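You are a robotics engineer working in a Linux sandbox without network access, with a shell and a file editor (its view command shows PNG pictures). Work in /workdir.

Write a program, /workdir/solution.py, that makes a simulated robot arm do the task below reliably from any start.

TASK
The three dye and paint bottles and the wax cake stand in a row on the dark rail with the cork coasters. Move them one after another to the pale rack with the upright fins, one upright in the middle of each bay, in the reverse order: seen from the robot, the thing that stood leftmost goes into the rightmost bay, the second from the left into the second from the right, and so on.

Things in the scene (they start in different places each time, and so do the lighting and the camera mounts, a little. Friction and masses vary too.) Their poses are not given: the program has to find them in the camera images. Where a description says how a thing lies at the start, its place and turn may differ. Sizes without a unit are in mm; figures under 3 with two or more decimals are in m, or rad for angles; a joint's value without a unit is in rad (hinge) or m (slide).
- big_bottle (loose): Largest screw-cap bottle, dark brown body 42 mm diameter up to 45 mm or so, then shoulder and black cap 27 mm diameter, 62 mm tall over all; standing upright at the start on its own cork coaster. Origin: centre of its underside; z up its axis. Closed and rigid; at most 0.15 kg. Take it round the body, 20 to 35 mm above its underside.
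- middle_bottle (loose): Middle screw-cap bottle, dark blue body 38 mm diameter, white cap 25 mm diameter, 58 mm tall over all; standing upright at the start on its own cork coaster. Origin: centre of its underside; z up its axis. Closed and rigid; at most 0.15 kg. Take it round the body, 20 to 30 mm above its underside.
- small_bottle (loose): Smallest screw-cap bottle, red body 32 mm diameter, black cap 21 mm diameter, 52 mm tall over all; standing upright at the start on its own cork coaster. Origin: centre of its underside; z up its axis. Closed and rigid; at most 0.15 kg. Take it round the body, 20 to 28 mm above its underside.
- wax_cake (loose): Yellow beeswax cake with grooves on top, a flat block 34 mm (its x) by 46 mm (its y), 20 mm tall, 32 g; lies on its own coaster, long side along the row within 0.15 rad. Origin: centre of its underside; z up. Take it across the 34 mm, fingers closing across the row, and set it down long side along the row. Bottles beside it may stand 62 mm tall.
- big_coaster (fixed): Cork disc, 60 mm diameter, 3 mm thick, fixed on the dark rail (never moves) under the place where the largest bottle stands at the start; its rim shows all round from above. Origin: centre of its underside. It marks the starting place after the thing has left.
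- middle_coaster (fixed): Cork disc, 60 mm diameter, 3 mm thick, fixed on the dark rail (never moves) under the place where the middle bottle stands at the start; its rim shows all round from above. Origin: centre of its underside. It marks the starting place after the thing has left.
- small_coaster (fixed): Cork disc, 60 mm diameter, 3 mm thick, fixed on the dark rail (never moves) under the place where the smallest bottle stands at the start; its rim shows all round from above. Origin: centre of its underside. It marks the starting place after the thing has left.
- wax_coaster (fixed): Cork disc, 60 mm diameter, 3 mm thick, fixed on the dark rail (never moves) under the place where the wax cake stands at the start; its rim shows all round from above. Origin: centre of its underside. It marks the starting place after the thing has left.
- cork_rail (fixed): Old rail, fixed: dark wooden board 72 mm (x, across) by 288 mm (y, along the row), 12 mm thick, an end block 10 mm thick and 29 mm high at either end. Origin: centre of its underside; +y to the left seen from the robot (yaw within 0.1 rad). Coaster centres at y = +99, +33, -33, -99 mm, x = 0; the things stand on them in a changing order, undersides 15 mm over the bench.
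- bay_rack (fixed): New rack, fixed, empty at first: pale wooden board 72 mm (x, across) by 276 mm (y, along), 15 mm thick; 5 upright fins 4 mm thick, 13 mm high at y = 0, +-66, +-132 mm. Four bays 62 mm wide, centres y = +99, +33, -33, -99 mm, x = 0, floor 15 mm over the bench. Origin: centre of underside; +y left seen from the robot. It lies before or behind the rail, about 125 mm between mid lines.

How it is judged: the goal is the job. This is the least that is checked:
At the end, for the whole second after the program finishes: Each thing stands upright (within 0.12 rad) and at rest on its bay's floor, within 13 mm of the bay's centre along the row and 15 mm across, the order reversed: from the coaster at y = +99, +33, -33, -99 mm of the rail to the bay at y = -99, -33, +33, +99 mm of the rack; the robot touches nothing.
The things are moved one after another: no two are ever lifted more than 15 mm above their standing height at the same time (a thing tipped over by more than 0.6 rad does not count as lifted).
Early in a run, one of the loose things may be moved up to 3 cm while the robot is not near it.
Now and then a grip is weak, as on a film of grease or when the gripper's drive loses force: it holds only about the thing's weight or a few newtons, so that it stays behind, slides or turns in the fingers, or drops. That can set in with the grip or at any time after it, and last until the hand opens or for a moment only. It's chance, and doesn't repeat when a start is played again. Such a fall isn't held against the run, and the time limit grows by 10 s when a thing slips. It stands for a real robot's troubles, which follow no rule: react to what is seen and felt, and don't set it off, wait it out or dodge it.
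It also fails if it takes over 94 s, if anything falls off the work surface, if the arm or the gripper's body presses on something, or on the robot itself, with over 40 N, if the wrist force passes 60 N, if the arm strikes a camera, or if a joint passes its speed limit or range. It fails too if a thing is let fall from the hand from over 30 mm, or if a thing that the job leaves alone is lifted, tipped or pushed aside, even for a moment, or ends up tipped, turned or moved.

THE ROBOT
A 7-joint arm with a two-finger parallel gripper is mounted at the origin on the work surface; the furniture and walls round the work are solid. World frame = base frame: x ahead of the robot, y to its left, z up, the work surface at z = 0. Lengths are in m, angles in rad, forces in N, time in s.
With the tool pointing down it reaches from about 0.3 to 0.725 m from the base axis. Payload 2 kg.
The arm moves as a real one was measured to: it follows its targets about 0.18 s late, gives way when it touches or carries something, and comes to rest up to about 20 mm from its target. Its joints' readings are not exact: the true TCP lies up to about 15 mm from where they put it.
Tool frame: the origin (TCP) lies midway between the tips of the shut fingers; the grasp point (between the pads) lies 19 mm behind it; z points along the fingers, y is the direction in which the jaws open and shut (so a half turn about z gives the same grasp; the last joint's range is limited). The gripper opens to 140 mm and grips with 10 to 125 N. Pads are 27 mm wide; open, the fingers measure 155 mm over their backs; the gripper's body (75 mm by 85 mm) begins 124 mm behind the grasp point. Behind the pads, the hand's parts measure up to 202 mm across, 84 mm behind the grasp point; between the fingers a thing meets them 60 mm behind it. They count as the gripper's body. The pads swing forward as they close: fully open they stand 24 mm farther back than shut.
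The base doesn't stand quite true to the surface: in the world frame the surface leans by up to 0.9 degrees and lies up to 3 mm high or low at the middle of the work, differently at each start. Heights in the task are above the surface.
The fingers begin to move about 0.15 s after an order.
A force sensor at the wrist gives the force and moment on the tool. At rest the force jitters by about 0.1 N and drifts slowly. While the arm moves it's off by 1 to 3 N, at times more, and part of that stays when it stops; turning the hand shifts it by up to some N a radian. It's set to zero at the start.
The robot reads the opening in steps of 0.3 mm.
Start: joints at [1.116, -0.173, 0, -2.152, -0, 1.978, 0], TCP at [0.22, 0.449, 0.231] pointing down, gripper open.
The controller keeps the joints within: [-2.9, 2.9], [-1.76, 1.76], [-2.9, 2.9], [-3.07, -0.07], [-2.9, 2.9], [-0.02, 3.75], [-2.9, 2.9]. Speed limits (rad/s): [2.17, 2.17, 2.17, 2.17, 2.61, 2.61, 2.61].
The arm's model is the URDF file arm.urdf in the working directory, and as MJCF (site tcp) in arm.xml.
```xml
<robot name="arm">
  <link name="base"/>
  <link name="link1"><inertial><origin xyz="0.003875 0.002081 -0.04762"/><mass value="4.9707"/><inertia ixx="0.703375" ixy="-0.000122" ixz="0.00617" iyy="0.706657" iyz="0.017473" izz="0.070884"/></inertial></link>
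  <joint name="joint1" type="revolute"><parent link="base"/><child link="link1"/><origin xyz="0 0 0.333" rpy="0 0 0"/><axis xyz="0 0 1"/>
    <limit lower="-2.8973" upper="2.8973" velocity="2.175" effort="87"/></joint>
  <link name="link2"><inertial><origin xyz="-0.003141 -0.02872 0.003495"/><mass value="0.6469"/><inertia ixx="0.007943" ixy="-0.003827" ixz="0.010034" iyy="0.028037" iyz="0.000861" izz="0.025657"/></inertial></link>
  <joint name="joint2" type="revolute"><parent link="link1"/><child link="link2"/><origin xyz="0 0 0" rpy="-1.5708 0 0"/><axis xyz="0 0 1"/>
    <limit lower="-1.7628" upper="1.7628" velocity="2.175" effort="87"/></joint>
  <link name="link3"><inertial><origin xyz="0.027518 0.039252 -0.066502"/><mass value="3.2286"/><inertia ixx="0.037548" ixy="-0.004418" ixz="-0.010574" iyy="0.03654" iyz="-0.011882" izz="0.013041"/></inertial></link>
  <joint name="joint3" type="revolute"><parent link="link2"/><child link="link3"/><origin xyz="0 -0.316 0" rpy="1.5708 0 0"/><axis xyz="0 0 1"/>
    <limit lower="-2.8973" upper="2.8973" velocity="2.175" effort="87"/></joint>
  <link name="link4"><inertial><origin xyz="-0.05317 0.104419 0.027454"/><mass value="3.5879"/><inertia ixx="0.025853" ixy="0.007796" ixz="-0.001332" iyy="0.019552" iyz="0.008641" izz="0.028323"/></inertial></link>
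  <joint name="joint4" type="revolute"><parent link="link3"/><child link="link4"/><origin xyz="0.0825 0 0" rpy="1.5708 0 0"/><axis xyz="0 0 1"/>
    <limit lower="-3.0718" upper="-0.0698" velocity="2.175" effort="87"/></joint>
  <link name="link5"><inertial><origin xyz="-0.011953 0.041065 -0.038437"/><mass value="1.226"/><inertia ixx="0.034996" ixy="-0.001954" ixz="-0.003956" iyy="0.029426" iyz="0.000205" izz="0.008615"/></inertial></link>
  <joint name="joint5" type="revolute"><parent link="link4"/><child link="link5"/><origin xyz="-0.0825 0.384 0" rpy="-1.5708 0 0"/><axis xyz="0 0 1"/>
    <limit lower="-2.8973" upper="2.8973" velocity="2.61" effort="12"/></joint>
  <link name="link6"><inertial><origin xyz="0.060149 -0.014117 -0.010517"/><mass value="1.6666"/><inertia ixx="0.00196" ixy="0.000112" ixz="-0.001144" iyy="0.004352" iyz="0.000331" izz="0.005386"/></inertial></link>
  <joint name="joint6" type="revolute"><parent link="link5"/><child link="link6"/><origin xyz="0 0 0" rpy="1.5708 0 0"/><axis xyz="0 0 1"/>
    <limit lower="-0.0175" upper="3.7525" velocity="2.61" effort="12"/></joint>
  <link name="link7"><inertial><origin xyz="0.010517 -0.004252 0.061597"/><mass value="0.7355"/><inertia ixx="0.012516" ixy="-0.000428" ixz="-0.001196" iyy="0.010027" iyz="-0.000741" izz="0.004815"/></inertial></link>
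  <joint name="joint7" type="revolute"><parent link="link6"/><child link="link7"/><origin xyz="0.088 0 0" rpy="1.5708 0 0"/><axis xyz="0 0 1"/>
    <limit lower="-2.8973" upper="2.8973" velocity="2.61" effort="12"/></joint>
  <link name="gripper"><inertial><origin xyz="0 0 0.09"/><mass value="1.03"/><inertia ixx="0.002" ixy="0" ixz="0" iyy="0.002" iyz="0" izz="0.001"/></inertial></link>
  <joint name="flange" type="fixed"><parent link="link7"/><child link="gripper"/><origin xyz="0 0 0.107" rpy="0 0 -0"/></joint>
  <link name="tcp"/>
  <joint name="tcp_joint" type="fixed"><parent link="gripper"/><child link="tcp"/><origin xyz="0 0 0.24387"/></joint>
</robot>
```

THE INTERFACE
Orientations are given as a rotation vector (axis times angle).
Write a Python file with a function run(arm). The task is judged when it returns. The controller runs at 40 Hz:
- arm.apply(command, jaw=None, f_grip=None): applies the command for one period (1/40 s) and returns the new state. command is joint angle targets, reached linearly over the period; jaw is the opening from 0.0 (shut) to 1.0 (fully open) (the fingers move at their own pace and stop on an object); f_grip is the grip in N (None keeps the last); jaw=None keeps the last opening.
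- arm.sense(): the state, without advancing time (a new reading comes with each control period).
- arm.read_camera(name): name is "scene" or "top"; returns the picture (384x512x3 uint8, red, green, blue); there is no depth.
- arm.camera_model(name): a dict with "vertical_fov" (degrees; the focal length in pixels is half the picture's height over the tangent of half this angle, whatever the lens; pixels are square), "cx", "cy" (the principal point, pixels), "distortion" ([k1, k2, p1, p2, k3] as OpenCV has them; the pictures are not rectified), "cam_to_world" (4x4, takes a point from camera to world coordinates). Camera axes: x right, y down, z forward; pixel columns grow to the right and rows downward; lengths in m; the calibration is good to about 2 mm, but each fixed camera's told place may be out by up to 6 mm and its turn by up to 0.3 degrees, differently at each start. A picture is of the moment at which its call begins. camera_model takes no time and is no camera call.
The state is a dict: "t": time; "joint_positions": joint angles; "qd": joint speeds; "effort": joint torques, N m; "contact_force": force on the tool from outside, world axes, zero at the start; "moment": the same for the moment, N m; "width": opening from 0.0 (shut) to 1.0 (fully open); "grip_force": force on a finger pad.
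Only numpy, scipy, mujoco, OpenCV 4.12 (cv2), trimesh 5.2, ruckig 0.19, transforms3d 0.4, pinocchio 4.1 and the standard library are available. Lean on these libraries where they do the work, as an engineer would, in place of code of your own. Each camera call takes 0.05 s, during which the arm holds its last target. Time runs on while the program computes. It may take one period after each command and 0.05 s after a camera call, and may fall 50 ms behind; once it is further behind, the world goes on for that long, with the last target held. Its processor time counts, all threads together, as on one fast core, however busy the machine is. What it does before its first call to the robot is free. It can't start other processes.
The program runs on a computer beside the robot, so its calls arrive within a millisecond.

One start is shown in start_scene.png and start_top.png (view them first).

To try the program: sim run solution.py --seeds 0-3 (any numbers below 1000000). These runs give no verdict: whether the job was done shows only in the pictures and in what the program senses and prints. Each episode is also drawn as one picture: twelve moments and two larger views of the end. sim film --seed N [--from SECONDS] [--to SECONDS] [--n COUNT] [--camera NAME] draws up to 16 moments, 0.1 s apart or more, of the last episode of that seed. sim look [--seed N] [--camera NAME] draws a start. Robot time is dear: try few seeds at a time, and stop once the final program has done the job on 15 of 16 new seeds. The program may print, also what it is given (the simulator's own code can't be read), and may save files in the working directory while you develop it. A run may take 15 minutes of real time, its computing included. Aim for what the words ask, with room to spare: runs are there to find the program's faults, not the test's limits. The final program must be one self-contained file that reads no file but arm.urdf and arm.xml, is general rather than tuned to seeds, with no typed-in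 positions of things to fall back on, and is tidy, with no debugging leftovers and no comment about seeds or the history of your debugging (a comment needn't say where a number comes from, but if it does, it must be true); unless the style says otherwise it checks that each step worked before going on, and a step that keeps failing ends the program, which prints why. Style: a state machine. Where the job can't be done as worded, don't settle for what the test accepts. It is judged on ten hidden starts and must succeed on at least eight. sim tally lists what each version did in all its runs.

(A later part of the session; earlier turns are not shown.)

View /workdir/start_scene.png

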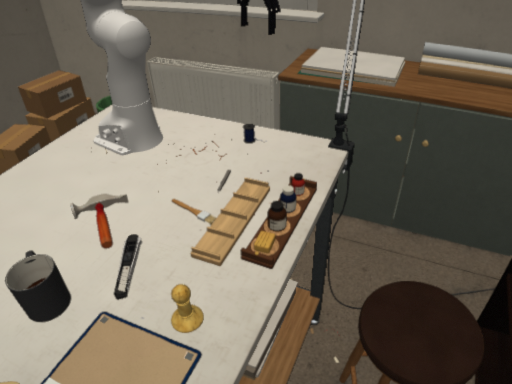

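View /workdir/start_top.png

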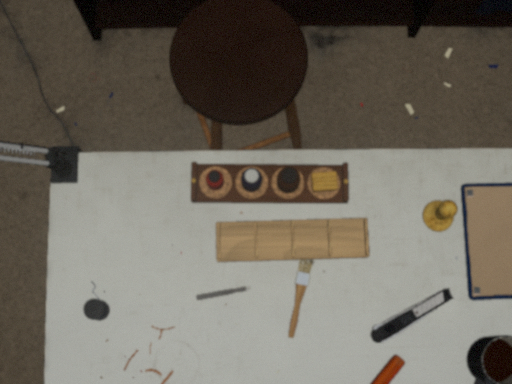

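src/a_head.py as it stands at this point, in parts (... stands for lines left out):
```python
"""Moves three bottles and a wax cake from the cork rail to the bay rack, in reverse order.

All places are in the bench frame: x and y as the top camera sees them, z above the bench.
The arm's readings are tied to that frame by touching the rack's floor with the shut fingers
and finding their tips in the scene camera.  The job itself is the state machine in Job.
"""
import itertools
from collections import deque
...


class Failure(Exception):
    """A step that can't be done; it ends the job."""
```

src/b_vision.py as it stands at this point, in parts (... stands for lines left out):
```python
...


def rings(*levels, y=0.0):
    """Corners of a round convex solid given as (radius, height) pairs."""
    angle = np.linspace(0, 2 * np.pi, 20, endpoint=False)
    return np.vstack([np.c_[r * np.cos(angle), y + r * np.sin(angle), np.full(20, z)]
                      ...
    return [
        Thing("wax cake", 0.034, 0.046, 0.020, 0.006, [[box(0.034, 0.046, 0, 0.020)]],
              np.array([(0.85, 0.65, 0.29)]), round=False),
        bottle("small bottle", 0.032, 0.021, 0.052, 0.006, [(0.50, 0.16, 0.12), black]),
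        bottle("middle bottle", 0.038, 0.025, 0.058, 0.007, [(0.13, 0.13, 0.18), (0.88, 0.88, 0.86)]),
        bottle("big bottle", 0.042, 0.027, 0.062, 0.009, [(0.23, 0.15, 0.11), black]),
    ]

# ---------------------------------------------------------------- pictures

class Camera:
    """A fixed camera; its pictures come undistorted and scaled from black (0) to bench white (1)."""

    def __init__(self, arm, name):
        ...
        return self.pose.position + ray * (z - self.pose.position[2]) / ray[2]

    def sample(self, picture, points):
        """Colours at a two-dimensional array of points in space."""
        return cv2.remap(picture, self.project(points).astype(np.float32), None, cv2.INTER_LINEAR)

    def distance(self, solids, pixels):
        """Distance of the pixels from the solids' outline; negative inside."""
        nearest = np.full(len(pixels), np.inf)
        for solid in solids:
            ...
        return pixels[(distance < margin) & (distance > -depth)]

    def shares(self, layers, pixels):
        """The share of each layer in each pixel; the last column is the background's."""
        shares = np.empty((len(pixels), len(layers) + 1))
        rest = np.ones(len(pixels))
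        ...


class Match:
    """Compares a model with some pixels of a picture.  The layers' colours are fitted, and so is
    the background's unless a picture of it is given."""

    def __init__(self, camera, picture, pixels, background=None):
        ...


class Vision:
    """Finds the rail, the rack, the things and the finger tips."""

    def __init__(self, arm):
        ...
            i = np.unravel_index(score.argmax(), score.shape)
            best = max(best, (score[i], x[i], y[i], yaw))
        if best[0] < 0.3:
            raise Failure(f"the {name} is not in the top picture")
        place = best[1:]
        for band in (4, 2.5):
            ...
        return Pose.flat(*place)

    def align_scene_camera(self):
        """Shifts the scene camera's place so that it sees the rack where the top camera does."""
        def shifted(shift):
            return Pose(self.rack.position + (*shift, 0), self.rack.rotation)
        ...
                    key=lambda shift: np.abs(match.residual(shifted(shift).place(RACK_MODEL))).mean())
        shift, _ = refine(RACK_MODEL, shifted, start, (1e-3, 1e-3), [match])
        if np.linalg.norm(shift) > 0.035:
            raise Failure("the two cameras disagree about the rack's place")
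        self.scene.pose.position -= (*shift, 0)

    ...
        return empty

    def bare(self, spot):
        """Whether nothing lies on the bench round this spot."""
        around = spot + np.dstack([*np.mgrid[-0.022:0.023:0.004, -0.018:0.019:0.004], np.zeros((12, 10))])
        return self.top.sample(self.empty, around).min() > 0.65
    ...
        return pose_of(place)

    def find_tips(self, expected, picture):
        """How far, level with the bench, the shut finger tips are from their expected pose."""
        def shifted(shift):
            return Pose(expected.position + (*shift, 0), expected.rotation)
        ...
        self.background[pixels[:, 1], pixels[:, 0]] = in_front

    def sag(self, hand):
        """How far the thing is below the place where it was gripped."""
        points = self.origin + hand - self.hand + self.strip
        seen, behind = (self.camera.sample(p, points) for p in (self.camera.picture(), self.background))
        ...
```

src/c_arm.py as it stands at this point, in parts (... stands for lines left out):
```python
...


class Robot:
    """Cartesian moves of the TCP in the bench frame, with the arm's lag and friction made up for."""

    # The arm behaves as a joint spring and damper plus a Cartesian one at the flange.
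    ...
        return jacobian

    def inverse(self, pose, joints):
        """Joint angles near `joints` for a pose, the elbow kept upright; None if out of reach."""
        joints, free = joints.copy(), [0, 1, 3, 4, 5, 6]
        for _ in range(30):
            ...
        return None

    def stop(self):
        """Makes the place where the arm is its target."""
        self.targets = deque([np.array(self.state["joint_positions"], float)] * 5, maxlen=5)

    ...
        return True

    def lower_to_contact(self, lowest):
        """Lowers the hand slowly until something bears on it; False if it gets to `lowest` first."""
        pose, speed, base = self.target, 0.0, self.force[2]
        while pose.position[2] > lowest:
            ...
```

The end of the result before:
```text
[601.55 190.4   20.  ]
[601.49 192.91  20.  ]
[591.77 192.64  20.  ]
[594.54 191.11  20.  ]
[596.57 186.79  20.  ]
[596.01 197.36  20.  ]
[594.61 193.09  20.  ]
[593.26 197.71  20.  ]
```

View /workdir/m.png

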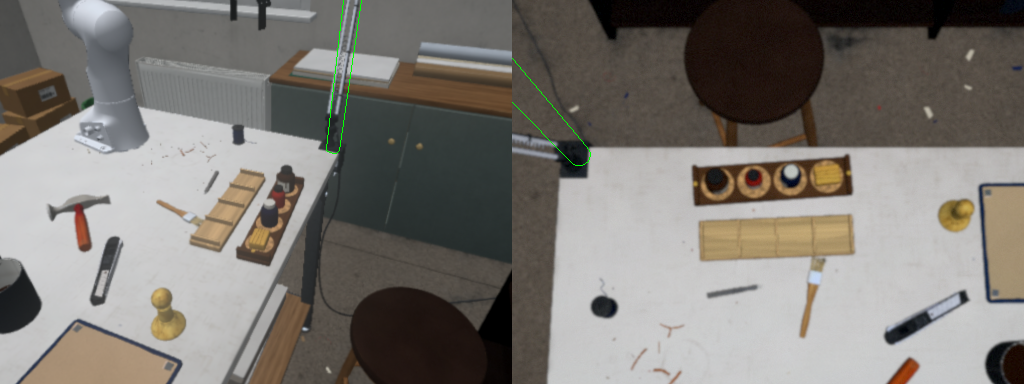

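```bash
cd /workdir; cat > solution.py <<'E'
"""Moves three bottles and a wax cake from the cork rail to the bay rack, in reverse order.

All places are in the bench frame: x and y as the top camera sees them, z above the bench.
The arm's readings are tied to that frame by touching the rack and the bench with the shut
fingers and by finding their tips in the scene camera.  The job is the state machine in Job.
"""
import itertools
from collections import deque
from dataclasses import dataclass

import cv2
import mujoco
import numpy as np
from scipy.interpolate import CubicSpline
from scipy.optimize import least_squares, linear_sum_assignment
from scipy.spatial.transform import Rotation, Slerp
from scipy.special import expit

cv2.setNumThreads(1)

PERIOD = 1 / 40
UP = np.array([0.0, 0.0, 1.0])
LAST_PIXEL = (511, 383)

BOARD_WIDTH = 0.072
RAIL_LENGTH, RACK_LENGTH = 0.288, 0.276
SLOTS = np.array([0.099, 0.033, -0.033, -0.099])    # coasters and bays, along their board
FINS = (-0.132, -0.066, 0.0, 0.066, 0.132)
FLOOR = 0.015                       # top of the coasters and floor of the bays
FIN_TOP = 0.028

JAW_RANGE = 0.140
FINGER_WIDTH = 0.027
GRASP_DEPTH = 0.019                 # from the finger tips to the grasp point
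GRIP_FORCE = 40.0

CARRY_HEIGHT = FIN_TOP + 0.010      # of a carried thing's underside
CLEAR_HEIGHT = 0.100                # finger tips at this height pass over every bottle
HIGH_CARRY = 0.125                  # and at this height so does a thing held in them
MAX_TRIES = 5


class Failure(Exception):
    """A step that can't be done; it ends the job."""


# ---------------------------------------------------------------- shapes

def turn(yaw):
    return Rotation.from_rotvec(yaw * UP).as_matrix()


def tip(x, y=0.0):
    return Rotation.from_rotvec([x, y, 0]).as_matrix()


def angle_between(a, b):
    return np.arccos(np.clip((np.trace(a.T @ b) - 1) / 2, -1, 1))


def box(size_x, size_y, bottom, top, y=0.0):
    return np.array(list(itertools.product(
        (-size_x / 2, size_x / 2), (y - size_y / 2, y + size_y / 2), (bottom, top))))


def rings(*levels, y=0.0):
    """Corners of a round convex solid given as (radius, height) pairs."""
    angle = np.linspace(0, 2 * np.pi, 20, endpoint=False)
    return np.vstack([np.c_[r * np.cos(angle), y + r * np.sin(angle), np.full(20, z)]
                      for r, z in levels])


def outside(corners, points):
    """How far points in a plane lie outside the convex hull of the corners; negative inside."""
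    hull = corners[cv2.convexHull(corners.astype(np.float32), returnPoints=False)[:, 0]]
    edges = np.roll(hull, -1, axis=0) - hull
    normals = edges[:, ::-1] * (1, -1) / np.linalg.norm(edges, axis=1, keepdims=True)
    return (normals @ points.T - (normals * hull).sum(1)[:, None]).max(0)


def ground(solids, points, margin=0.0):
    """Height of the highest solid, or of the bench, within `margin` of each point's plumb line."""
    height = np.zeros(len(points))
    for solid in solids:
        over = outside(solid[:, :2], points[:, :2]) < margin
        height[over] = np.maximum(height[over], solid[:, 2].max())
    return height


@dataclass
class Pose:
    position: np.ndarray
    rotation: np.ndarray

    @classmethod
    def flat(cls, x, y, yaw, z=0.0):
        return cls(np.array([x, y, z]), turn(yaw))

    @property
    def yaw(self):
        return np.arctan2(self.rotation[1, 0], self.rotation[0, 0])

    @property
    def tilt(self):
        return np.arccos(np.clip(self.rotation[2, 2], -1, 1))

    def at_height(self, z):
        return Pose(np.array([*self.position[:2], z]), self.rotation)

    def __mul__(self, other):
        return Pose(self.world(other.position), self.rotation @ other.rotation)

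    def world(self, points):
        return np.asarray(points) @ self.rotation.T + self.position

    def local(self, points):
        return (np.asarray(points) - self.position) @ self.rotation

    def place(self, model):
        return [[self.world(solid) for solid in layer] for layer in model]


# A model is a list of layers, back to front; a layer is a list of convex solids of one colour.
RAIL_MODEL = [[box(BOARD_WIDTH, RAIL_LENGTH, 0, 0.012)]
              + [box(BOARD_WIDTH, 0.010, 0, 0.029, y) for y in (-0.139, 0.139)]]
COASTER_MODEL = [[rings((0.030, FLOOR), y=y) for y in SLOTS]]
RACK_MODEL = [[box(BOARD_WIDTH, RACK_LENGTH, 0, FLOOR)],
              [box(BOARD_WIDTH, RACK_LENGTH, FLOOR, FLOOR)],
              [box(0.066, 0.004, FLOOR, FIN_TOP, y) for y in FINS]]
# The ends of the shut fingers as they show in a picture, in the tool frame.
TIPS_MODEL = [[np.vstack([box(FINGER_WIDTH, 0.010, -0.002, -0.002),
                          box(FINGER_WIDTH, 0.017, -0.040, -0.040)])]]
LABEL_COLOUR = (0.75, 0.75, 0.72)


def solids_of(model):
    return [solid for layer in model for solid in layer]


@dataclass(eq=False)
class Thing:
    name: str
    width: float            # between the fingers
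    height: float
    tip_height: float       # of the finger tips above its underside when it is gripped
    model: list
    colours: list           # of the model's layers from above; the bench is (1, 1, 1)
    surface: np.ndarray     # points at which it can rest on something
    label: list = None      # a layer that shows when a bottle lies
    pose: Pose = None
    bay: int = None
    tries: int = 0

    @property
    def round(self):
        return self.label is not None

    @property
    def radius(self):
        return np.linalg.norm(self.model[0][0][:, :2], axis=1).max()

    @property
    def centre(self):
        return self.pose.world(self.height / 2 * UP)

    @property
    def solids(self):
        return solids_of(self.pose.place(self.model))

    def centred(self, centre, rotation):
        return Pose(centre - rotation @ UP * self.height / 2, rotation)


def bottle(name, diameter, cap_diameter, height, tip_height, colours):
    r, cap = diameter / 2, cap_diameter / 2
    model = [[rings((r, 0), (r, 0.70 * height), (cap, 0.82 * height))],
             [rings((cap, 0.82 * height), (cap, height))]]
    surface = rings(*[(r if z < 0.76 * height else cap, z) for z in np.linspace(0, height, 20)],
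                    *[(r * share, 0) for share in (0.2, 0.4, 0.6, 0.8)])
    return Thing(name, diameter, height, tip_height, model, colours, surface,
                 label=[rings((r, 0.1 * height), (r, 0.5 * height))])


def make_things():
    black = (0.16, 0.16, 0.16)
    underside = np.mgrid[-0.017:0.017:12j, -0.023:0.023:15j, 0:1].reshape(3, -1).T
    return [
        Thing("wax cake", 0.034, 0.020, 0.006, [[box(0.034, 0.046, 0, 0.020)]], [(0.85, 0.65, 0.29)], underside),
        bottle("small bottle", 0.032, 0.021, 0.052, 0.006, [(0.50, 0.16, 0.12), black]),
        bottle("middle bottle", 0.038, 0.025, 0.058, 0.007, [(0.13, 0.13, 0.18), (0.88, 0.88, 0.86)]),
        bottle("big bottle", 0.042, 0.027, 0.062, 0.009, [(0.23, 0.15, 0.11), black]),
    ]


# ---------------------------------------------------------------- pictures

def at(picture, pixels):
    return picture[pixels[:, 1], pixels[:, 0]]


class Camera:
    """A fixed camera; its pictures come undistorted and scaled from black (0) to bench white (1)."""

    def __init__(self, arm, name):
        self.arm, self.name = arm, name
        model = arm.camera_model(name)
        focal = 192 / np.tan(np.radians(model["vertical_fov"]) / 2)
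        self.matrix = np.array([[focal, 0, model["cx"]], [0, focal, model["cy"]], [0, 0, 1]])
        self.maps = cv2.initUndistortRectifyMap(self.matrix, np.asarray(model["distortion"], float),
                                                None, self.matrix, (512, 384), cv2.CV_32FC1)
        to_world = np.array(model["cam_to_world"], float)
        self.pose = Pose(to_world[:3, 3], to_world[:3, :3])
        self.black = self.white = None

    def picture(self, frames=1):
        raw = sum(self.arm.read_camera(self.name).astype(np.float32) for _ in range(frames)) / frames
        if self.white is None:
            pixels = cv2.blur(raw, (3, 3))[::4, ::4].reshape(-1, 3)
            darkest = pixels.min(axis=1)
            self.black = np.percentile(pixels, 0.5, axis=0).astype(np.float32)
            self.white = np.median(pixels[darkest > np.percentile(darkest, 70)], axis=0)
        flat = cv2.remap(raw, *self.maps, cv2.INTER_LINEAR, borderMode=cv2.BORDER_REPLICATE)
        return (flat - self.black) / (self.white - self.black)

    def project(self, points):
        rays = self.pose.local(points) @ self.matrix.T
        return rays[..., :2] / rays[..., 2:]

    def on_plane(self, pixel, z):
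        ray = self.pose.rotation @ np.linalg.solve(self.matrix, [*pixel, 1.0])
        return self.pose.position + ray * (z - self.pose.position[2]) / ray[2]

    def sample(self, picture, points):
        """Colours at a two-dimensional array of points in space."""
        return cv2.remap(picture, self.project(points).astype(np.float32), None, cv2.INTER_LINEAR)

    def distance(self, solids, pixels):
        """Distance of the pixels from the solids' outline; negative inside."""
        return np.min([outside(self.project(solid), pixels) for solid in solids], axis=0)

    def pixels_near(self, solids, margin, depth=np.inf):
        """Pixels from `depth` inside the solids' outline to `margin` outside it."""
        corners = self.project(np.vstack(solids))
        low = np.clip(corners.min(0) - margin, 0, LAST_PIXEL).astype(int)
        high = np.clip(corners.max(0) + margin + 1, 0, LAST_PIXEL).astype(int)
        pixels = np.mgrid[low[0]:high[0] + 1, low[1]:high[1] + 1].reshape(2, -1).T
        distance = self.distance(solids, pixels)
        return pixels[(distance < margin) & (distance > -depth)]

    def shares(self, layers, pixels):
        """The share of each layer in each pixel; the last column is the background's."""
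        shares = np.empty((len(pixels), len(layers) + 1))
        rest = np.ones(len(pixels))
        for i in reversed(range(len(layers))):
            shares[:, i] = rest * expit(-1.7 * self.distance(layers[i], pixels))
            rest = rest - shares[:, i]
        shares[:, -1] = rest
        return shares

    def paint(self, picture, layers, colours):
        pixels = self.pixels_near(solids_of(layers), 2)
        shares = self.shares(layers, pixels)
        picture[pixels[:, 1], pixels[:, 0]] = shares[:, :-1] @ colours + shares[:, -1:] * at(picture, pixels)

    def moved(self, solids, before, after):
        """Whether the two pictures differ where the solids are."""
        pixels = self.pixels_near(solids, 1)
        return np.mean(np.abs(at(before, pixels) - at(after, pixels)).max(axis=1) > 0.1) > 0.1


class Match:
    """Compares a model with some pixels of a picture.  The layers' colours are fitted, and so is
    the background's unless a picture of it is given."""

    def __init__(self, camera, picture, pixels, background=None):
        self.camera, self.pixels, self.seen = camera, pixels, at(picture, pixels)
        self.behind = None if background is None else at(background, pixels)
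        self.colours = None

    def residual(self, layers):
        shares, target = self.camera.shares(layers, self.pixels), self.seen
        if self.behind is not None:
            shares, target = shares[:, :-1], target - shares[:, -1:] * self.behind
        self.colours = np.linalg.solve(shares.T @ shares + 1e-3 * np.eye(shares.shape[1]), shares.T @ target)
        return (shares @ self.colours - target).ravel()

    def refine(self, model, pose_of, start, units):
        """The parameters near `start` at which the model, posed by `pose_of`, fits best, and the
        mean colour error left.  One of each parameter's `units` moves it about a millimetre."""
        def parameters(x):
            return np.asarray(start) + (x - 100) * units

        fit = least_squares(lambda x: self.residual(pose_of(parameters(x)).place(model)),
                            np.full(len(start), 100.0), loss="soft_l1", f_scale=0.05,
                            diff_step=1e-3, xtol=5e-4, max_nfev=15)
        return parameters(fit.x), np.abs(fit.fun).mean()


class Search:
    """Slides a model over the part of a picture that differs from the background, within the
    solid `region`, to find where it best explains the difference."""

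    # Hue counts for more than brightness, which changes with the sheen of a surface.
    WEIGHTS = np.float32([[0.2, 0.2, 0.2], [1.5, -1.5, 0], [0, 1.5, -1.5]])
    HALF = 24

    def __init__(self, camera, picture, background, region):
        self.camera = camera
        behind = cv2.transform(background, self.WEIGHTS)
        inside = cv2.fillConvexPoly(np.zeros(picture.shape[:2], np.float32),
                                    cv2.convexHull(np.int32(camera.project(region))), 1.0)
        change = (cv2.transform(picture, self.WEIGHTS) - behind) * inside[..., None]
        energy = np.einsum("ijk,ijk->ij", change, change)
        changed = np.argwhere(cv2.blur(energy, (9, 9)) > 0.01)[:, ::-1]
        if not len(changed):
            raise Failure("a thing has gone from the top picture")
        self.low = np.maximum(changed.min(0) - self.HALF - 4, 0)
        high = np.minimum(changed.max(0) + self.HALF + 5, LAST_PIXEL)
        self.middle = (self.low + high) // 2
        window = np.s_[self.low[1]:high[1], self.low[0]:high[0]]
        change, behind, self.energy = change[window], behind[window], energy[window]
        self.change = np.dstack([change, (change * behind).sum(2)])
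        self.behind = np.dstack([behind, (behind ** 2).sum(2)])

    def best(self, thing, model, colours, rotation, z):
        """A score up to 1, and the place of the thing's centre if that is at height `z`."""
        def slide(image, kernel):
            return cv2.matchTemplate(image, np.float32(kernel).reshape(size, size, -1), cv2.TM_CCORR)

        size = 2 * self.HALF + 1
        patch = np.mgrid[:size, :size][::-1].reshape(2, -1).T - self.HALF + self.middle
        pose = thing.centred(self.camera.on_plane(self.middle, z), rotation)
        shares = self.camera.shares(pose.place(model), patch)
        cover, paint = 1 - shares[:, -1:], shares[:, :-1] @ colours @ self.WEIGHTS.T
        before = slide(self.energy, cover > 0.02)
        after = (before + (paint ** 2).sum() + slide(self.change, 2 * np.c_[-paint, cover])
                 + slide(self.behind, cover * np.c_[-2 * paint, cover]))
        score = (before - after) / (before + after + 0.003 * cover.sum())
        v, u = np.unravel_index(score.argmax(), score.shape)
        return score[v, u], self.camera.on_plane(self.low + self.HALF + (u, v), z)


class Vision:
    """Finds the rail, the rack, the things and the finger tips."""

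    def __init__(self, arm):
        self.top, self.scene = Camera(arm, "top"), Camera(arm, "scene")
        self.rail = self.rack = None
        self.boards = None          # their solids
        self.empty = None           # the top picture without the things
        self.last = None            # the top picture in which the things were last found
        self.first_scene = None

    def survey(self):
        picture, self.first_scene = self.top.picture(2), self.scene.picture(2)
        red, blue = picture[..., 0], picture[..., 2]
        bench = picture.min(axis=2) > 0.7
        pale_wood = (red > 0.6) & (red - blue > 0.2)
        dark_wood = (red < 0.6) & (red - blue > 0.07)
        self.rack = self.find_board(picture, "rack", RACK_MODEL[:1], RACK_LENGTH, pale_wood, bench)
        self.rail = self.find_board(picture, "rail", RAIL_MODEL, RAIL_LENGTH, dark_wood, bench)
        self.boards = solids_of(self.rail.place(RAIL_MODEL + COASTER_MODEL) + self.rack.place(RACK_MODEL[1:]))
        self.align_scene_camera()
        self.empty = self.without_things(picture)
        return picture

    @property
    def left_end(self):
        return max(self.rail.position[1], self.rack.position[1]) + RAIL_LENGTH / 2

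    def find_board(self, picture, name, model, length, wood, bench):
        """Looks all over the arm's reach for a rim of the board's wood with bare bench round it,
        then fits the board's outline."""
        cell = 0.003
        x, y = np.mgrid[0.25:0.80:cell, -0.55:0.25:cell]
        plane = np.dstack([x, y, np.full_like(x, FLOOR)])
        wood, bench = (self.top.sample(np.float32(mask), plane) for mask in (wood, bench))
        offsets = np.dstack([*np.mgrid[-24:25, -56:57] * cell, np.zeros((49, 113))])
        best = (-np.inf,)
        for yaw in np.arange(-0.2, 0.21, 0.04):
            beyond = (np.abs(offsets @ turn(yaw))[..., :2] - (BOARD_WIDTH / 2, length / 2)).max(axis=2)
            rim, around = (beyond > -0.008) & (beyond < -0.002), (beyond > 0.003) & (beyond < 0.010)
            score = (cv2.filter2D(wood, -1, np.float32(rim / rim.sum()))
                     * cv2.filter2D(bench, -1, np.float32(around / around.sum())))
            i = np.unravel_index(score.argmax(), score.shape)
            best = max(best, (score[i], x[i], y[i], yaw))
        if best[0] < 0.3:
            raise Failure(f"the {name} is not in the top picture")
        place = best[1:]
        for band in (4, 2.5):
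            pixels = self.top.pixels_near(solids_of(Pose.flat(*place).place(model)), band, band)
            place, _ = Match(self.top, picture, pixels).refine(
                model, lambda p: Pose.flat(*p), place, (0.001, 0.001, 0.01))
        return Pose.flat(*place)

    def align_scene_camera(self):
        """Shifts the scene camera's place so that it sees the rack where the top camera does."""
        def shifted(shift):
            return Pose(self.rack.position + (*shift, 0), self.rack.rotation)

        pixels = self.scene.pixels_near(solids_of(self.rack.place(RACK_MODEL)), 5)
        match = Match(self.scene, self.first_scene, pixels)
        start = min(([0, y] for y in np.arange(-0.02, 0.021, 0.005)),
                    key=lambda shift: np.abs(match.residual(shifted(shift).place(RACK_MODEL))).mean())
        shift, _ = match.refine(RACK_MODEL, shifted, start, 0.001)
        if np.linalg.norm(shift) > 0.035:
            raise Failure("the two cameras disagree about the rack's place")
        self.scene.pose.position -= (*shift, 0)

    def without_things(self, picture):
        coasters = self.rail.place(COASTER_MODEL)
        board = self.rail.place([[box(BOARD_WIDTH - 0.004, 0.264, 0.012, 0.012)]])
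        pixels = self.top.pixels_near(board[0], -1)
        rim = self.top.distance(coasters[0], pixels)
        wood = np.median(at(picture, pixels[rim > 1.5]), axis=0)
        cork = np.median(at(picture, pixels[(rim < -1.5) & (rim > -3.5)]), axis=0)
        empty = picture.copy()
        self.top.paint(empty, board + coasters, np.array([wood, cork]))
        return empty

    def bare(self, spot):
        """Whether nothing lies on the bench round this spot."""
        around = spot + np.dstack([*np.mgrid[-0.022:0.022:12j, -0.018:0.018:10j], np.zeros((12, 10))])
        return self.top.sample(self.empty, around).min() > 0.65

    def locate(self, things, picture):
        """Sets the pose of each thing that is not where it was in the last top picture."""
        background, moved = self.empty.copy(), []
        for thing in things:
            if thing.pose is None or self.top.moved(thing.solids, self.last, picture):
                moved.append(thing)
            else:
                u, v = self.top.pixels_near(thing.solids, 2).T
                background[v, u] = picture[v, u]
        middle = (self.rail.position + self.rack.position) / 2
        region = middle + box(0.45, 2 * (self.left_end - middle[1] + 0.04), 0, 0)
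        while moved:
            search = Search(self.top, picture, background, region)
            score, thing, *guess = max((guess for thing in moved for guess in self.guesses(thing, search)),
                                       key=lambda guess: guess[0])
            if score < 0.15:
                raise Failure(f"the {thing.name} is not in the top picture")
            thing.pose = self.fit(thing, *guess, picture, background)
            moved.remove(thing)
        self.last = picture

    def guesses(self, thing, search):
        """The best place for each way in which the thing may stand or lie."""
        yaws = [0.0] if thing.round else (0, -0.4, 0.4) if thing.pose is None else np.arange(-4, 4) * np.pi / 8
        ways = [(thing.model, thing.colours, turn(self.rail.yaw + yaw), thing.height / 2) for yaw in yaws]
        if thing.round and thing.pose is not None:
            body, cap = thing.colours
            for heading, label in itertools.product(np.arange(12) * np.pi / 6, (body, LABEL_COLOUR)):
                ways.append(([thing.model[0], thing.label, thing.model[1]], [body, label, cap],
                             turn(heading) @ tip(np.pi / 2), thing.width / 2))
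        for model, colours, rotation, z in ways:
            score, centre = search.best(thing, model, colours, rotation, FLOOR + z)
            yield score, thing, model, thing.centred(centre, rotation)

    def fit(self, thing, model, pose, picture, background):
        """Refines a guessed pose in the picture, and paints the thing into the background."""
        standing = thing.round and pose.tilt < 1.0
        for margin in (6, 4, 3):
            centre, rotation = pose.world(thing.height / 2 * UP), pose.rotation

            def pose_of(p):
                return thing.centred(centre + (*p[:2], 0), (tip(*p[2:]) if standing else turn(p[2])) @ rotation)

            match = Match(self.top, picture, self.top.pixels_near(solids_of(pose.place(model)), margin), background)
            units = [0.001, 0.001, 0.04, 0.04] if standing else [0.001, 0.001, 0.04]
            pose = self.settle(thing, pose_of(match.refine(model, pose_of, np.zeros(len(units)), units)[0]), standing)
        self.top.paint(background, pose.place(model), match.colours)
        if standing and pose.tilt < 0.17:
            pose = self.settle(thing, thing.centred(pose.world(thing.height / 2 * UP), self.rail.rotation), True)
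        return pose

    def settle(self, thing, pose, keep_tilt):
        """Lets a thing seen from above come to rest on the boards, as low as it can."""
        centre, slopes = pose.world(thing.height / 2 * UP), (0, -0.15, 0.15, -0.3, 0.3, -0.45, 0.45)
        if keep_tilt:
            rotations = [pose.rotation]
        elif thing.round:
            rotations = [turn(pose.yaw) @ tip(np.pi / 2 + slope) for slope in slopes]
        else:
            rotations = [turn(pose.yaw) @ tip(x, y) for x, y in itertools.product(slopes, repeat=2)]
        # Drawn in a little, so that an error of a millimetre or two doesn't put it on top of a fin.
        offsets = (thing.surface - thing.height / 2 * UP) @ np.transpose(rotations, (0, 2, 1)) * (0.88, 0.88, 1)
        below = ground(self.boards, (centre + offsets).reshape(-1, 3)).reshape(offsets.shape[:2])
        heights = (below - offsets[..., 2]).max(axis=1)
        lowest = np.argmax(heights < heights.min() + 0.001)
        return thing.centred(self.top.on_plane(self.top.project(centre), heights[lowest]), rotations[lowest])

    def find_tips(self, expected):
        """How far, level with the bench, the shut finger tips are from their expected pose."""
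        def shifted(shift):
            return Pose(expected.position + (*shift, 0), expected.rotation)

        def match_at(shift):
            pixels = self.scene.pixels_near(shifted(shift).place(TIPS_MODEL)[0], 4)
            upper_end = self.scene.project(shifted(shift).position + 0.028 * UP)[1]
            return Match(self.scene, picture, pixels[pixels[:, 1] > upper_end], self.first_scene)

        def mismatch(shift):
            match = match_at(shift)
            shares = self.scene.shares(shifted(shift).place(TIPS_MODEL), match.pixels)
            return np.abs(0.1 * shares[:, :1] + shares[:, 1:] * match.behind - match.seen).mean()

        picture = self.scene.picture(2)
        shift = min(itertools.product(np.linspace(-0.028, 0.028, 15), np.linspace(-0.03, 0.03, 11)), key=mismatch)
        for _ in range(2):
            match = match_at(shift)
            shift, error = match.refine(TIPS_MODEL, shifted, shift, 0.001)
        if error > 0.12 or match.colours.max() > 0.45:
            raise Failure("the finger tips are not in the scene picture")
        return np.array([*shift, 0.0])


class Watch:
    """Follows an upright, gripped thing in the scene camera, to see whether it slides down."""

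    STEP = 0.002

    def __init__(self, camera, thing, others, earlier, hand):
        self.camera, self.others = camera, others
        self.base = thing.pose.position - hand
        sideways = np.cross(thing.pose.position - camera.pose.position, UP)
        sideways /= np.linalg.norm(sideways)
        # A strip over the thing's lower part and what lies below it, clear of the nearer finger.
        self.strip = (np.arange(-0.062, 0.25 * thing.height, self.STEP)[:, None, None] * UP
                      + np.arange(-0.010, 0.003, 0.003)[:, None] * sideways)
        points = thing.pose.position + self.strip
        depth = -camera.distance(thing.solids, camera.project(points).reshape(-1, 2)).reshape(points.shape[:2])
        self.cover = expit(1.7 * depth)[..., None]
        self.looks = camera.sample(camera.picture(), points)
        self.background = earlier.copy()
        u, v = camera.pixels_near(thing.solids, 1.5).T
        self.background[v, u] = np.median(self.looks[(depth > -2.2) & (depth < -0.8)], axis=0)

    def sag(self, hand):
        """How far the thing is below the place where it was gripped."""
        camera, base = self.camera, hand + self.base
        points = base + self.strip
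        seen, behind = camera.sample(camera.picture(), points), camera.sample(self.background, points)
        visible = np.ones(points.shape[:2], bool)
        for other in self.others:
            if np.linalg.norm((other.centre - camera.pose.position)[:2]) < np.linalg.norm((base - camera.pose.position)[:2]):
                visible &= camera.distance(other.solids, camera.project(points).reshape(-1, 2)).reshape(visible.shape) > 1.5
        costs = []
        for shift in range(21):
            rows = np.minimum(np.arange(len(points)) + shift, len(points) - 1)
            expected = self.cover[rows] * self.looks[rows] + (1 - self.cover[rows]) * behind
            costs.append(np.mean(np.minimum(np.linalg.norm(seen - expected, axis=2), 0.3) * visible))
        self.costs = costs
        return self.STEP * np.argmin(costs) if costs[0] > min(costs) + 0.02 else 0.0


# ---------------------------------------------------------------- the arm

# Tool rotation that points down and closes along x.
ACROSS = np.array([[0.0, -1.0, 0.0], [-1.0, 0.0, 0.0], [0.0, 0.0, -1.0]])


def ease(u):
    return u ** 3 * (10 - 15 * u + 6 * u * u)


class Robot:
    """Cartesian moves of the TCP in the bench frame, with the arm's lag and friction made up for."""

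    # The arm behaves as a joint spring and damper plus a Cartesian one at the flange.
    JOINT_SPRING, JOINT_DAMPER = np.diag([40, 30, 50, 25, 35, 25, 10]), np.diag([4, 6, 5, 5, 3, 2, 1])
    FLANGE_SPRING, FLANGE_DAMPER = np.diag([400] * 3 + [15] * 3), np.diag([37] * 3 + [2] * 3)
    FRICTION = np.array([0.55, 0.8, 0.55, 0.85, 0.55, 0.6, 0.35])
    TORQUE_BIAS = np.array([-0.35, -1.75, -0.3, 0.75, 0.0, 0.15, 0.0])

    def __init__(self, arm):
        self.arm = arm
        self.model = mujoco.MjModel.from_xml_path("arm.xml")
        self.data = mujoco.MjData(self.model)
        self.offset = np.zeros(3)       # TCP by the joints' readings, less its place in the bench frame
        self.slope = np.zeros(2)        # of that offset's height along x and y
        self.integral = np.zeros(7)
        self.jaw = 1.0
        self.state = arm.sense()
        self.targets = deque([np.array(self.state["joint_positions"], float)] * 5, maxlen=5)

    @property
    def opening(self):
        return self.state["width"] * JAW_RANGE

    @property
    def force(self):
        return np.asarray(self.state["contact_force"])

    @property
    def measured(self):
        return self.forward(self.state["joint_positions"])

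    @property
    def joints(self):
        return self.targets[-1]

    @property
    def target(self):
        return self.forward(self.joints)

    def forward(self, joints):
        self.data.qpos[:] = joints
        mujoco.mj_fwdPosition(self.model, self.data)
        position = self.data.site_xpos[0] - self.offset
        return Pose(position - self.slope @ position[:2] * UP, self.data.site_xmat[0].reshape(3, 3).copy())

    def wrist(self, joints):
        self.forward(joints)
        return self.data.body("link5").xpos.copy()

    def jacobian(self, point):
        jacobian = np.zeros((6, 7))
        mujoco.mj_jac(self.model, self.data, jacobian[:3], jacobian[3:], point, self.model.nbody - 1)
        return jacobian

    def inverse(self, pose, joints):
        """Joint angles near `joints` for a pose, the elbow kept upright; None if out of reach."""
        joints, free = joints.copy(), [0, 1, 3, 4, 5, 6]
        joints[2] = 0.0
        for _ in range(15):
            now = self.forward(joints)
            error = np.r_[pose.position - now.position,
                          Rotation.from_matrix(pose.rotation @ now.rotation.T).as_rotvec()]
            if np.abs(error).max() < 2e-5:
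                low, high = self.model.jnt_range.T
                return joints if np.all((joints > low + 0.15) & (joints < high - 0.15)) else None
            step = np.linalg.lstsq(self.jacobian(self.data.site_xpos[0])[:, free], error, rcond=1e-3)[0]
            joints[free] += step / max(1.0, np.abs(step).max() / 0.3)
        return None

    def plan(self, joints, goal, via=()):
        """Joint angles at even steps along a line through the points `via` to a pose, and the
        line's length; None if the arm can't follow it."""
        start = self.forward(joints)
        points = np.vstack([start.position, *via, goal.position])
        along = np.r_[0, np.cumsum(np.linalg.norm(np.diff(points, axis=0), axis=1) + 1e-9)]
        shares = np.linspace(0, 1, 21)[1:]
        rotations = Slerp([0, 1], Rotation.from_matrix([start.rotation, goal.rotation]))(shares).as_matrix()
        positions = np.transpose([np.interp(shares * along[-1], along, axis) for axis in points.T])
        path = [joints]
        for position, rotation in zip(positions, rotations):
            path.append(self.inverse(Pose(position, rotation), path[-1]))
            if path[-1] is None or np.abs(path[-1] - path[-2]).max() > 0.35:
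                return None
        return np.array(path), along[-1]

    def stop(self):
        """Makes the place where the arm is its target."""
        self.targets.extend([np.array(self.state["joint_positions"], float)] * 5)

    def step(self, joints):
        past = self.targets
        past.append(joints)
        speed = (past[-1] - past[-2]) / PERIOD
        acceleration = np.clip((past[-1] - 2 * past[-2] + past[-3]) / PERIOD ** 2, -10, 10)
        error = (past[0] + past[1]) / 2 - self.state["joint_positions"]
        self.integral = np.clip(self.integral + 1.5 * PERIOD * error, -0.03, 0.03)

        self.forward(joints)
        jacobian = self.jacobian(self.data.xpos[-1])
        torque = np.zeros(7)
        mujoco.mj_mulM(self.model, self.data, torque, acceleration)
        torque += ((self.JOINT_DAMPER + jacobian.T @ self.FLANGE_DAMPER @ jacobian) @ speed
                   + self.FRICTION * np.clip((speed + 5 * error) / 0.02, -1, 1) + self.TORQUE_BIAS)
        lead = np.linalg.solve(self.JOINT_SPRING + jacobian.T @ self.FLANGE_SPRING @ jacobian, torque)
        self.state = self.arm.apply(joints + lead + 0.5 * error + self.integral, self.jaw, GRIP_FORCE)

    def hold(self, seconds):
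        for _ in range(round(seconds / PERIOD)):
            self.step(self.joints)

    def move(self, goal, via=(), speed=0.5, limit=20.0, check=None):
        """Moves smoothly to a pose.  Stops and returns False if the force on the hand changes by
        more than `limit`, or if `check`, which takes one picture, returns False."""
        plan = self.plan(self.joints, goal, via)
        if plan is None:
            raise Failure(f"the arm can't reach {np.round(goal.position, 3)}")
        path, length = plan
        sweep = np.abs(np.diff(path, axis=0)).max() * (len(path) - 1)
        duration = max(1.875 * length / speed, 2.2 * np.sqrt(length), 1.875 * sweep / 1.5, 0.8 * np.sqrt(sweep), 0.2)
        spline = CubicSpline(np.linspace(0, 1, len(path)), path)
        force = self.force
        for i, joints in enumerate(spline(ease(np.linspace(0, 1, int(duration / PERIOD) + 2)[1:]))):
            if check and i % 7 > 4:     # the two periods that a picture takes
                self.targets.append(joints)
                continue
            self.step(joints)
            if np.linalg.norm(self.force - force) > limit or (check and i % 7 == 4 and not check()):
                self.stop()
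                return False
        return True

    def lower_to_contact(self, lowest):
        """Lowers the hand slowly until something bears on it; False if it gets to `lowest` first."""
        pose, speed, base = self.target, 0.0, self.force[2]
        while pose.position[2] > lowest:
            speed = min(speed + 0.2 * PERIOD, 0.022)
            pose.position[2] -= speed * PERIOD
            joints = self.inverse(pose, self.joints)
            if joints is None:
                break
            self.step(joints)
            if self.force[2] - base > 3.5:
                self.stop()
                self.hold(0.1)
                if self.force[2] - base > 2.0:
                    return True
                pose, speed = self.target, 0.0
            else:
                base += 0.03 * (self.force[2] - base)
        return False

    def open_to(self, opening):
        self.jaw = opening / JAW_RANGE

    def wait_for_fingers(self):
        self.hold(0.25)
        for _ in range(20):
            before = self.opening
            self.hold(0.075)
            if abs(self.opening - before) < 0.0005:
                return


# ---------------------------------------------------------------- planning

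def hand_points(opening):
    """Points on the outside of the hand at an opening, in the tool frame."""
    back = 0.024 * (opening / JAW_RANGE) ** 2.4     # the pads swing back as they open
    half = opening / 2
    rows = [(back, half, half + 0.008, 0.0135), (back + 0.018, half, half + 0.010, 0.0135),
            (back + 0.035, half, half + 0.011, 0.0135), (back + 0.065, half, half + 0.030, 0.018),
            (0.103, 0.0, 0.060 + 0.3 * opening, 0.019), (0.143, 0.0, 0.045, 0.038), (0.200, 0.0, 0.045, 0.045),
            (0.260, 0.0, 0.080, 0.080), (0.340, 0.0, 0.100, 0.100)]
    return np.array([(x, side * y, -depth) for depth, inner, outer, wide in rows for side in (-1, 1)
                     for x in np.linspace(-wide, wide, 5) for y in np.linspace(inner, outer, 3)])


@dataclass
class Grip:
    pick: Pose              # of the TCP
    pick_opening: float
    place: Pose
    place_opening: float


class GripPlanner:
    """Finds a grip that takes a thing from where it is and sets it upright in its bay.

    An upright or leaning thing is gripped along its axis.  A lying bottle is gripped at a slant
    and set down with the hand slanted the other way."""

    MAX_HAND_TILT = 0.96

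    def __init__(self, robot, vision, thing, others):
        self.robot, self.vision, self.thing = robot, vision, thing
        self.obstacles = vision.boards + [solid for other in others for solid in other.solids]
        self.spins = np.arange(24) * np.pi / 12 if thing.round else (0.0, np.pi)

    def plan(self):
        for _, slant, holding, pick in sorted(self.picks(), key=lambda option: option[0]):
            opening = self.opening_at(pick)
            joints = opening and self.reach(self.robot.joints, pick)
            if joints is None:
                continue
            for place in sorted(self.places(slant, holding), key=lambda place: self.effort(pick, place)):
                place_opening = self.opening_at(place)
                if place_opening and self.reach(joints, place) is not None:
                    return Grip(pick, opening, place, place_opening)
        raise Failure(f"there is no way to grip the {self.thing.name} where it lies")

    def picks(self):
        """Cost, slant, hand pose in the thing's frame but for a spin about its axis, and hand pose."""
        thing, hand = self.thing, self.robot.target
        lying = thing.pose.tilt > 1.0
        for slant, flip, short in itertools.product((0.8, 1.05, 1.3) if lying else (0.0,),
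                                                    (0.0, np.pi) if lying else (0.0,),
                                                    np.arange(5 if thing.round else 3) * 0.004):
            rotation = tip(slant) @ ACROSS @ turn(flip)
            holding = Pose((thing.tip_height + GRASP_DEPTH) * UP + (GRASP_DEPTH - short) * rotation[:, 2], rotation)
            for spin in self.spins:
                pick = thing.pose * Pose(np.zeros(3), turn(spin)) * holding
                skew = abs(pick.rotation[2, 1])
                if pick.rotation[2, 2] < -np.cos(self.MAX_HAND_TILT) and skew < (0.2 if lying else 0.6):
                    yield self.effort(hand, pick) + 3 * skew + 60 * short + 2 * slant, slant, holding, pick

    def places(self, slant, holding):
        thing, rack = self.thing, self.vision.rack
        # What slant the hand can't take is left to the bottle, which then rocks down from its rim.
        rim = np.array([0, thing.width / 2, 0])
        lean = tip(-max(slant - self.MAX_HAND_TILT, 0.0))
        for spin in self.spins:
            standing = Pose(rack.world([0, SLOTS[thing.bay], FLOOR]), turn(rack.yaw + spin))
            yield standing * Pose(rim - lean @ rim, lean) * holding

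    def effort(self, start, end):
        """Favours closing across the row, and little turning."""
        return (0.5 * abs(end.rotation[:, 1] @ self.vision.rack.rotation[:, 1])
                + 0.1 * angle_between(start.rotation, end.rotation))

    def opening_at(self, pose):
        """The widest opening from which the fingers can close here without touching anything else."""
        widest = None
        for margin in (0.0, 0.014, 0.024, 0.034):
            points = pose.world(hand_points(self.thing.width + margin))
            if np.any(points[:, 2] < ground(self.obstacles, points, 0.003) + 0.003):
                break
            widest = self.thing.width + margin if margin else None
        return widest

    def reach(self, joints, pose):
        """Joint angles above the pose, if the arm can go there and down to it with its wrist
        clear of its own base and of the bench's left side."""
        above = self.robot.plan(joints, pose.at_height(HIGH_CARRY))
        down = above and self.robot.plan(above[0][-1], pose)
        if down is None:
            return None
        wrists = np.array([self.robot.wrist(joints) for joints in (*above[0], *down[0])])
        if np.hypot(*wrists[:, :2].T).min() < 0.25 or wrists[-1, 1] > self.vision.left_end + 0.06:
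            return None
        return above[0][-1]


def route(start, end, thing, others):
    """The shortest of a family of curves that takes a carried thing past the others, or None."""
    u = np.linspace(0, 1, 41)[:, None]
    weights = np.hstack([(1 - u) ** 3, 3 * u * (1 - u) ** 2, 3 * u * u * (1 - u), u ** 3])
    handles = [start + (end - start) * (x, y, 0) + (inward, 0, 0)
               for x in np.linspace(0, 1, 4) for y in np.linspace(0, 1, 4) for inward in (0, -0.07)]
    curves = weights @ np.array([(start, a, b, end) for a, b in itertools.product(handles, repeat=2)])
    gap = np.full(curves.shape[:2], 0.018)
    for other in others:
        size = other.radius + other.height / 2 * np.sin(other.pose.tilt)
        gap = np.minimum(gap, np.linalg.norm((curves - other.centre)[..., :2], axis=2) - thing.radius - size)
    # Near either end the gap need only grow from what it is there.
    needed = np.minimum(gap[:, :1] + 0.1 * u.T, gap[:, -1:] + 0.1 * (1 - u.T)).clip(max=0.018) - 0.001
    lengths = np.linalg.norm(np.diff(curves, axis=1), axis=2).sum(1)
    lengths[np.any(gap < needed, axis=1)] = np.inf
    return curves[lengths.argmin()] if np.isfinite(lengths.min()) else None


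# ---------------------------------------------------------------- the job

class Job:
    """A state machine: each state is a method that does one step, checks it and returns the next.

    survey > calibrate > level > look > approach > grasp > lift > carry > set_down > release > look ...

    A step that goes wrong leads back to look, by way of catch or put_back if a thing is in the hand."""

    def __init__(self, arm):
        self.robot, self.vision = Robot(arm), Vision(arm)
        self.things = make_things()
        self.scene = None           # the scene picture of the last look
        self.thing = None           # the one being moved
        self.grip = None
        self.watch = None           # set while a thing is carried low
        self.sag = 0.0              # how far it is known to have slid down in the fingers

    def run(self):
        state = self.survey
        try:
            while state is not None:
                state = state()
            self.say("done: every thing stands in its bay")
        except Failure as failure:
            self.say(f"gave up in state '{state.__name__}': {failure}")

    # States

    def survey(self):
        """Finds the boards and the things, and gives each thing its bay."""
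        self.vision.locate(self.things, self.vision.survey())
        coasters = self.vision.rail.world(SLOTS[:, None] * (0, 1, 0) + FLOOR * UP)
        apart = np.array([np.linalg.norm(coasters - thing.pose.position, axis=1) for thing in self.things])
        for i, coaster in zip(*linear_sum_assignment(apart)):
            if apart[i, coaster] > 0.045:
                raise Failure(f"the {self.things[i].name} is not on the rail")
            self.things[i].bay = len(SLOTS) - 1 - coaster
        return self.calibrate

    def calibrate(self):
        """In either end bay, touches the floor for the hand's height and finds the tips above it."""
        robot, first, last = self.robot, self.bay(0), self.bay(3)
        robot.open_to(0.0)
        # The shut fingers are thinnest along the jaws' way, so that is turned towards the fins.
        self.go(Pose(first + CLEAR_HEIGHT * UP, turn(self.vision.rack.yaw + np.pi / 2) @ ACROSS))
        robot.offset[2] += self.touch(first, 0.028)
        robot.offset -= self.tips_shift(first)
        self.go_to(last + 0.025 * UP)
        robot.slope = self.touch(last, 0.010) * (last - first)[:2] / np.sum((last - first) ** 2)
        robot.offset[2] -= robot.slope @ first[:2]
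        robot.offset -= self.tips_shift(last) / 2
        return self.level

    def level(self):
        """Touches the bench beyond an end of the rail, for the slope from one board to the other."""
        robot, rack = self.robot, self.vision.rack
        ends = self.vision.rail.world([(0, side * (RAIL_LENGTH / 2 + 0.035), 0) for side in (1, -1)])
        spot = next(filter(self.vision.bare, sorted(ends, key=lambda end: abs(end[1] - rack.position[1]))), None)
        if spot is not None:
            self.rise()
            self.go_to(spot + CLEAR_HEIGHT * UP)
            slope = self.touch(spot, 0.014) / rack.local(spot)[0] * rack.rotation[:2, 0]
            robot.slope += slope
            robot.offset[2] -= slope @ rack.position[:2]
        return self.look

    def look(self):
        """Takes the arm out of the picture, finds the things and picks the next one to move."""
        self.park()
        picture, self.scene = self.vision.top.picture(2), self.vision.scene.picture()
        self.vision.locate(self.things, picture)
        waiting = [thing for thing in self.things if not self.in_bay(thing)]
        if not waiting:
            return None
        ready = [thing for thing in waiting if self.bay_free(thing)]
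        if not ready:
            raise Failure("the things left are in each other's bays")
        # Starting at the scene camera's end of the rail keeps the carried thing in plain view.
        self.thing = min(ready, key=lambda thing: thing.bay)
        if self.thing.tries == MAX_TRIES:
            raise Failure(f"the {self.thing.name} is still not in its bay after {MAX_TRIES} tries")
        self.thing.tries += 1
        return self.approach

    def approach(self):
        thing = self.thing
        way = "upright" if thing.pose.tilt < 0.1 else "leaning" if thing.pose.tilt < 1.0 else "lying"
        self.say(f"moving the {thing.name} ({way}) to bay {thing.bay + 1} from the left")
        self.grip = GripPlanner(self.robot, self.vision, thing, self.others).plan()
        self.robot.open_to(self.grip.pick_opening)
        self.go(self.grip.pick.at_height(CLEAR_HEIGHT + 0.005))
        if way == "upright" and self.vision.scene.moved(thing.solids[:1], self.scene, self.vision.scene.picture()):
            self.say(f"the {thing.name} has moved")
            return self.look
        return self.grasp

    def grasp(self):
        robot, thing = self.robot, self.thing
        if not robot.move(self.grip.pick, speed=0.17 if thing.tries == 1 else 0.10, limit=8.0):
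            self.say("the fingers met something on the way down")
            return self.look
        robot.hold(0.15)
        robot.open_to(0.0)
        robot.wait_for_fingers()
        if not self.gripping():
            self.say(f"the fingers closed to {robot.opening * 1000:.0f} mm, not on the {thing.name}")
            return self.release
        self.sag, self.watch = 0.0, None
        if thing.pose.tilt < 0.1 and self.low_route() is not None:
            self.watch = Watch(self.vision.scene, thing, self.others, self.scene, robot.measured.position)
        return self.lift

    def lift(self):
        """Lifts the thing just over the fins, or over the others if it can't go between them."""
        robot = self.robot
        height = self.hang + self.sag + CARRY_HEIGHT if self.watch else HIGH_CARRY
        lifted = robot.move(robot.target.at_height(height), speed=0.3)
        robot.hold(0.1)
        if not (lifted and self.carrying()):
            self.say(f"the {self.thing.name} didn't come up with the hand")
            return self.put_back
        if robot.state["grip_force"] < 0.3 * GRIP_FORCE and self.thing.tries < 3:
            self.say("the grip has gone weak")
            return self.put_back
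        return self.carry

    def carry(self):
        robot = self.robot
        above = self.grip.place.at_height(robot.target.position[2])
        if self.watch:
            curve = self.low_route()
            arrived = curve is not None and robot.move(above, curve[1:-1], speed=0.3, limit=12.0, check=self.carrying)
        else:
            arrived = robot.move(above, speed=0.3, limit=12.0)
        robot.hold(0.15)
        if not arrived:
            return self.catch
        return self.set_down

    def catch(self):
        """The thing has slipped on the way: if it is still in the fingers, tries once to carry on."""
        self.say(f"the {self.thing.name} slipped")
        if self.watch and self.gripping() and self.sag == 0:
            self.sag = max(self.watch.sag(self.robot.measured.position), 0.001)
            return self.lift
        return self.put_back

    def put_back(self):
        """Sets down what is still in the hand, where it is."""
        robot = self.robot
        if robot.opening < 0.012:
            return self.look
        base = robot.measured.position[None]
        robot.lower_to_contact(ground(self.vision.boards, base)[0] + self.hang - 0.003)
        return self.release

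    def set_down(self):
        robot, place = self.robot, self.grip.place
        if robot.opening < 0.012:
            self.say(f"the {self.thing.name} has dropped")
            return self.look
        if not self.watch and self.gripping():
            robot.move(place.at_height(place.position[2] + 0.035), speed=0.15, limit=8.0)
            robot.hold(0.1)
        robot.lower_to_contact(place.position[2] - (0.006 if self.watch else 0.012))
        return self.release

    def release(self):
        robot = self.robot
        robot.open_to(max(min(self.grip.pick_opening, self.grip.place_opening), robot.opening + 0.010))
        robot.wait_for_fingers()
        if robot.opening < robot.jaw * JAW_RANGE - 0.008:
            self.say("the fingers met something as they opened")
        return self.look

    # Helpers

    def say(self, text):
        print(f"{self.robot.state['t']:5.1f} s  {text}")

    @property
    def others(self):
        return [thing for thing in self.things if thing is not self.thing]

    @property
    def hang(self):
        """Height of the finger tips above the underside of the thing in its bay."""
        return self.grip.place.position[2] - FLOOR

    def bay(self, index):
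        return self.vision.rack.world([0, SLOTS[index], FLOOR])

    def in_bay(self, thing):
        rack = self.vision.rack
        off = np.abs(rack.local(thing.pose.position) - (0, SLOTS[thing.bay], FLOOR))
        lengthwise = thing.round or abs(np.sin(thing.pose.yaw - rack.yaw)) < 0.25
        return thing.pose.tilt < 0.1 and lengthwise and np.all(off < (0.010, 0.009, 0.003))

    def bay_free(self, thing):
        others = [solid for other in self.things if other is not thing for solid in other.solids]
        return ground(others, self.bay(thing.bay)[None], thing.radius)[0] == 0

    def gripping(self):
        """Whether the opening is the thing's width, less the give of the pads."""
        return abs(self.robot.opening + 0.002 - self.thing.width) < 0.005

    def carrying(self):
        sag = self.watch.sag(self.robot.measured.position) if self.watch else 0.0
        return self.gripping() and sag < self.sag + 0.007

    def low_route(self):
        start = self.robot.target.position
        return route(start, self.grip.place.at_height(start[2]).position, self.thing, self.others)

    def go(self, pose, speed=0.5):
        if not self.robot.move(pose, speed=speed):
            raise Failure("the hand ran into something")

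    def go_to(self, position, speed=0.5):
        self.go(Pose(position, self.robot.target.rotation), speed)

    def rise(self):
        hand = self.robot.target
        height = CLEAR_HEIGHT if hand.rotation[2, 2] < -0.95 else HIGH_CARRY
        if hand.position[2] < height - 0.005:
            self.go(hand.at_height(height), speed=0.3)

    def park(self):
        """Takes the hand to the left of the boards, out of both cameras' view of them."""
        robot, vision = self.robot, self.vision
        self.rise()
        spot = np.array([min(vision.rail.position[0], vision.rack.position[0]) - 0.03,
                         vision.left_end + 0.10, HIGH_CARRY])
        poses = [Pose(spot, turn(yaw) @ ACROSS) for yaw in (0.0, np.pi)]
        self.go(next((pose for pose in poses if robot.plan(robot.joints, pose)), poses[0]))
        robot.hold(0.1)

    def touch(self, spot, margin):
        """Feels for a surface from `margin` above it; returns how much higher it seems to the arm."""
        self.go_to(spot + margin * UP, speed=0.2)
        self.robot.hold(0.1)
        if not self.robot.lower_to_contact(spot[2] - margin):
            raise Failure("the fingers didn't meet the surface they felt for")
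        return self.robot.measured.position[2] - spot[2]

    def tips_shift(self, spot):
        self.go_to(spot + 0.025 * UP)
        self.robot.hold(0.15)
        return self.vision.find_tips(self.robot.measured)


def run(arm):
    Job(arm).run()
E
cat > t_off.py <<'E'
import pickle,time,glob,numpy as np,cv2,sys
from solution import *
from surro import Sur
np.set_printoptions(precision=2,suppress=True,linewidth=220)
class Play(Sur):
    def __init__(s,d): Sur.__init__(s);s.d=d;s.tt=0;s.k=0
    def camera_model(s,n):return s.d['cams'][n]
    def read_camera(s,n):
        P=[p for t,c,p in s.d['pics'] if c==n and abs(t-s.tt)<1e-6];s.k+=1;return P[s.k%len(P)]
def show(V,T):
    return ' | '.join(f"{t.name[:3]} {V.rack.local(t.pose.position)*1e3-(0,SLOTS[t.bay]*1e3,0)} tilt{t.pose.tilt:.2f}" for t in T)
if __name__=='__main__':
  oldfit=Vision.settle
  def st(s,th,pose,keep):
    st.last=pose.tilt if pose.tilt>1e-6 else st.last;return oldfit(s,th,pose,keep)
  st.last=0;Vision.settle=st;of=Vision.fit
  def fit(s,th,*a):
    st.last=0;r=of(s,th,*a);print('      fit',th.name,round(st.last,3));return r
  Vision.fit=fit
  for f in sys.argv[1:]:
    d=pickle.load(open(f,'rb'));a=Play(d);J=Job(a);t=time.process_time();J.survey();V=J.vision;print(f,round(time.process_time()-t,2))
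    for a.tt in sorted({t for t,c,p in d['pics'] if c=='top'})[1:]:
        t=time.process_time();V.locate(J.things,V.top.picture(2));t1=time.process_time()
        w=[x for x in J.things if not J.in_bay(x)]
        print(round(a.tt,1),round(t1-t,2),len(w),show(V,J.things))
        if w:
            J.thing=min(w,key=lambda x:x.bay);J.park();t=time.process_time();g=GripPlanner(J.robot,V,J.thing,J.others).plan();t1=time.process_time()
            r=route(g.pick.position,g.place.position,J.thing,J.others)
            print('     grip',round(t1-t,2),round(time.process_time()-t1,2),g.pick.position*1e3,round(g.pick.yaw,2),g.pick_opening,g.place.position*1e3,round(g.place.yaw,2),g.place_opening,r is not None)
E
OMP_NUM_THREADS=1 python t_off.py data/r_*.pkl
```

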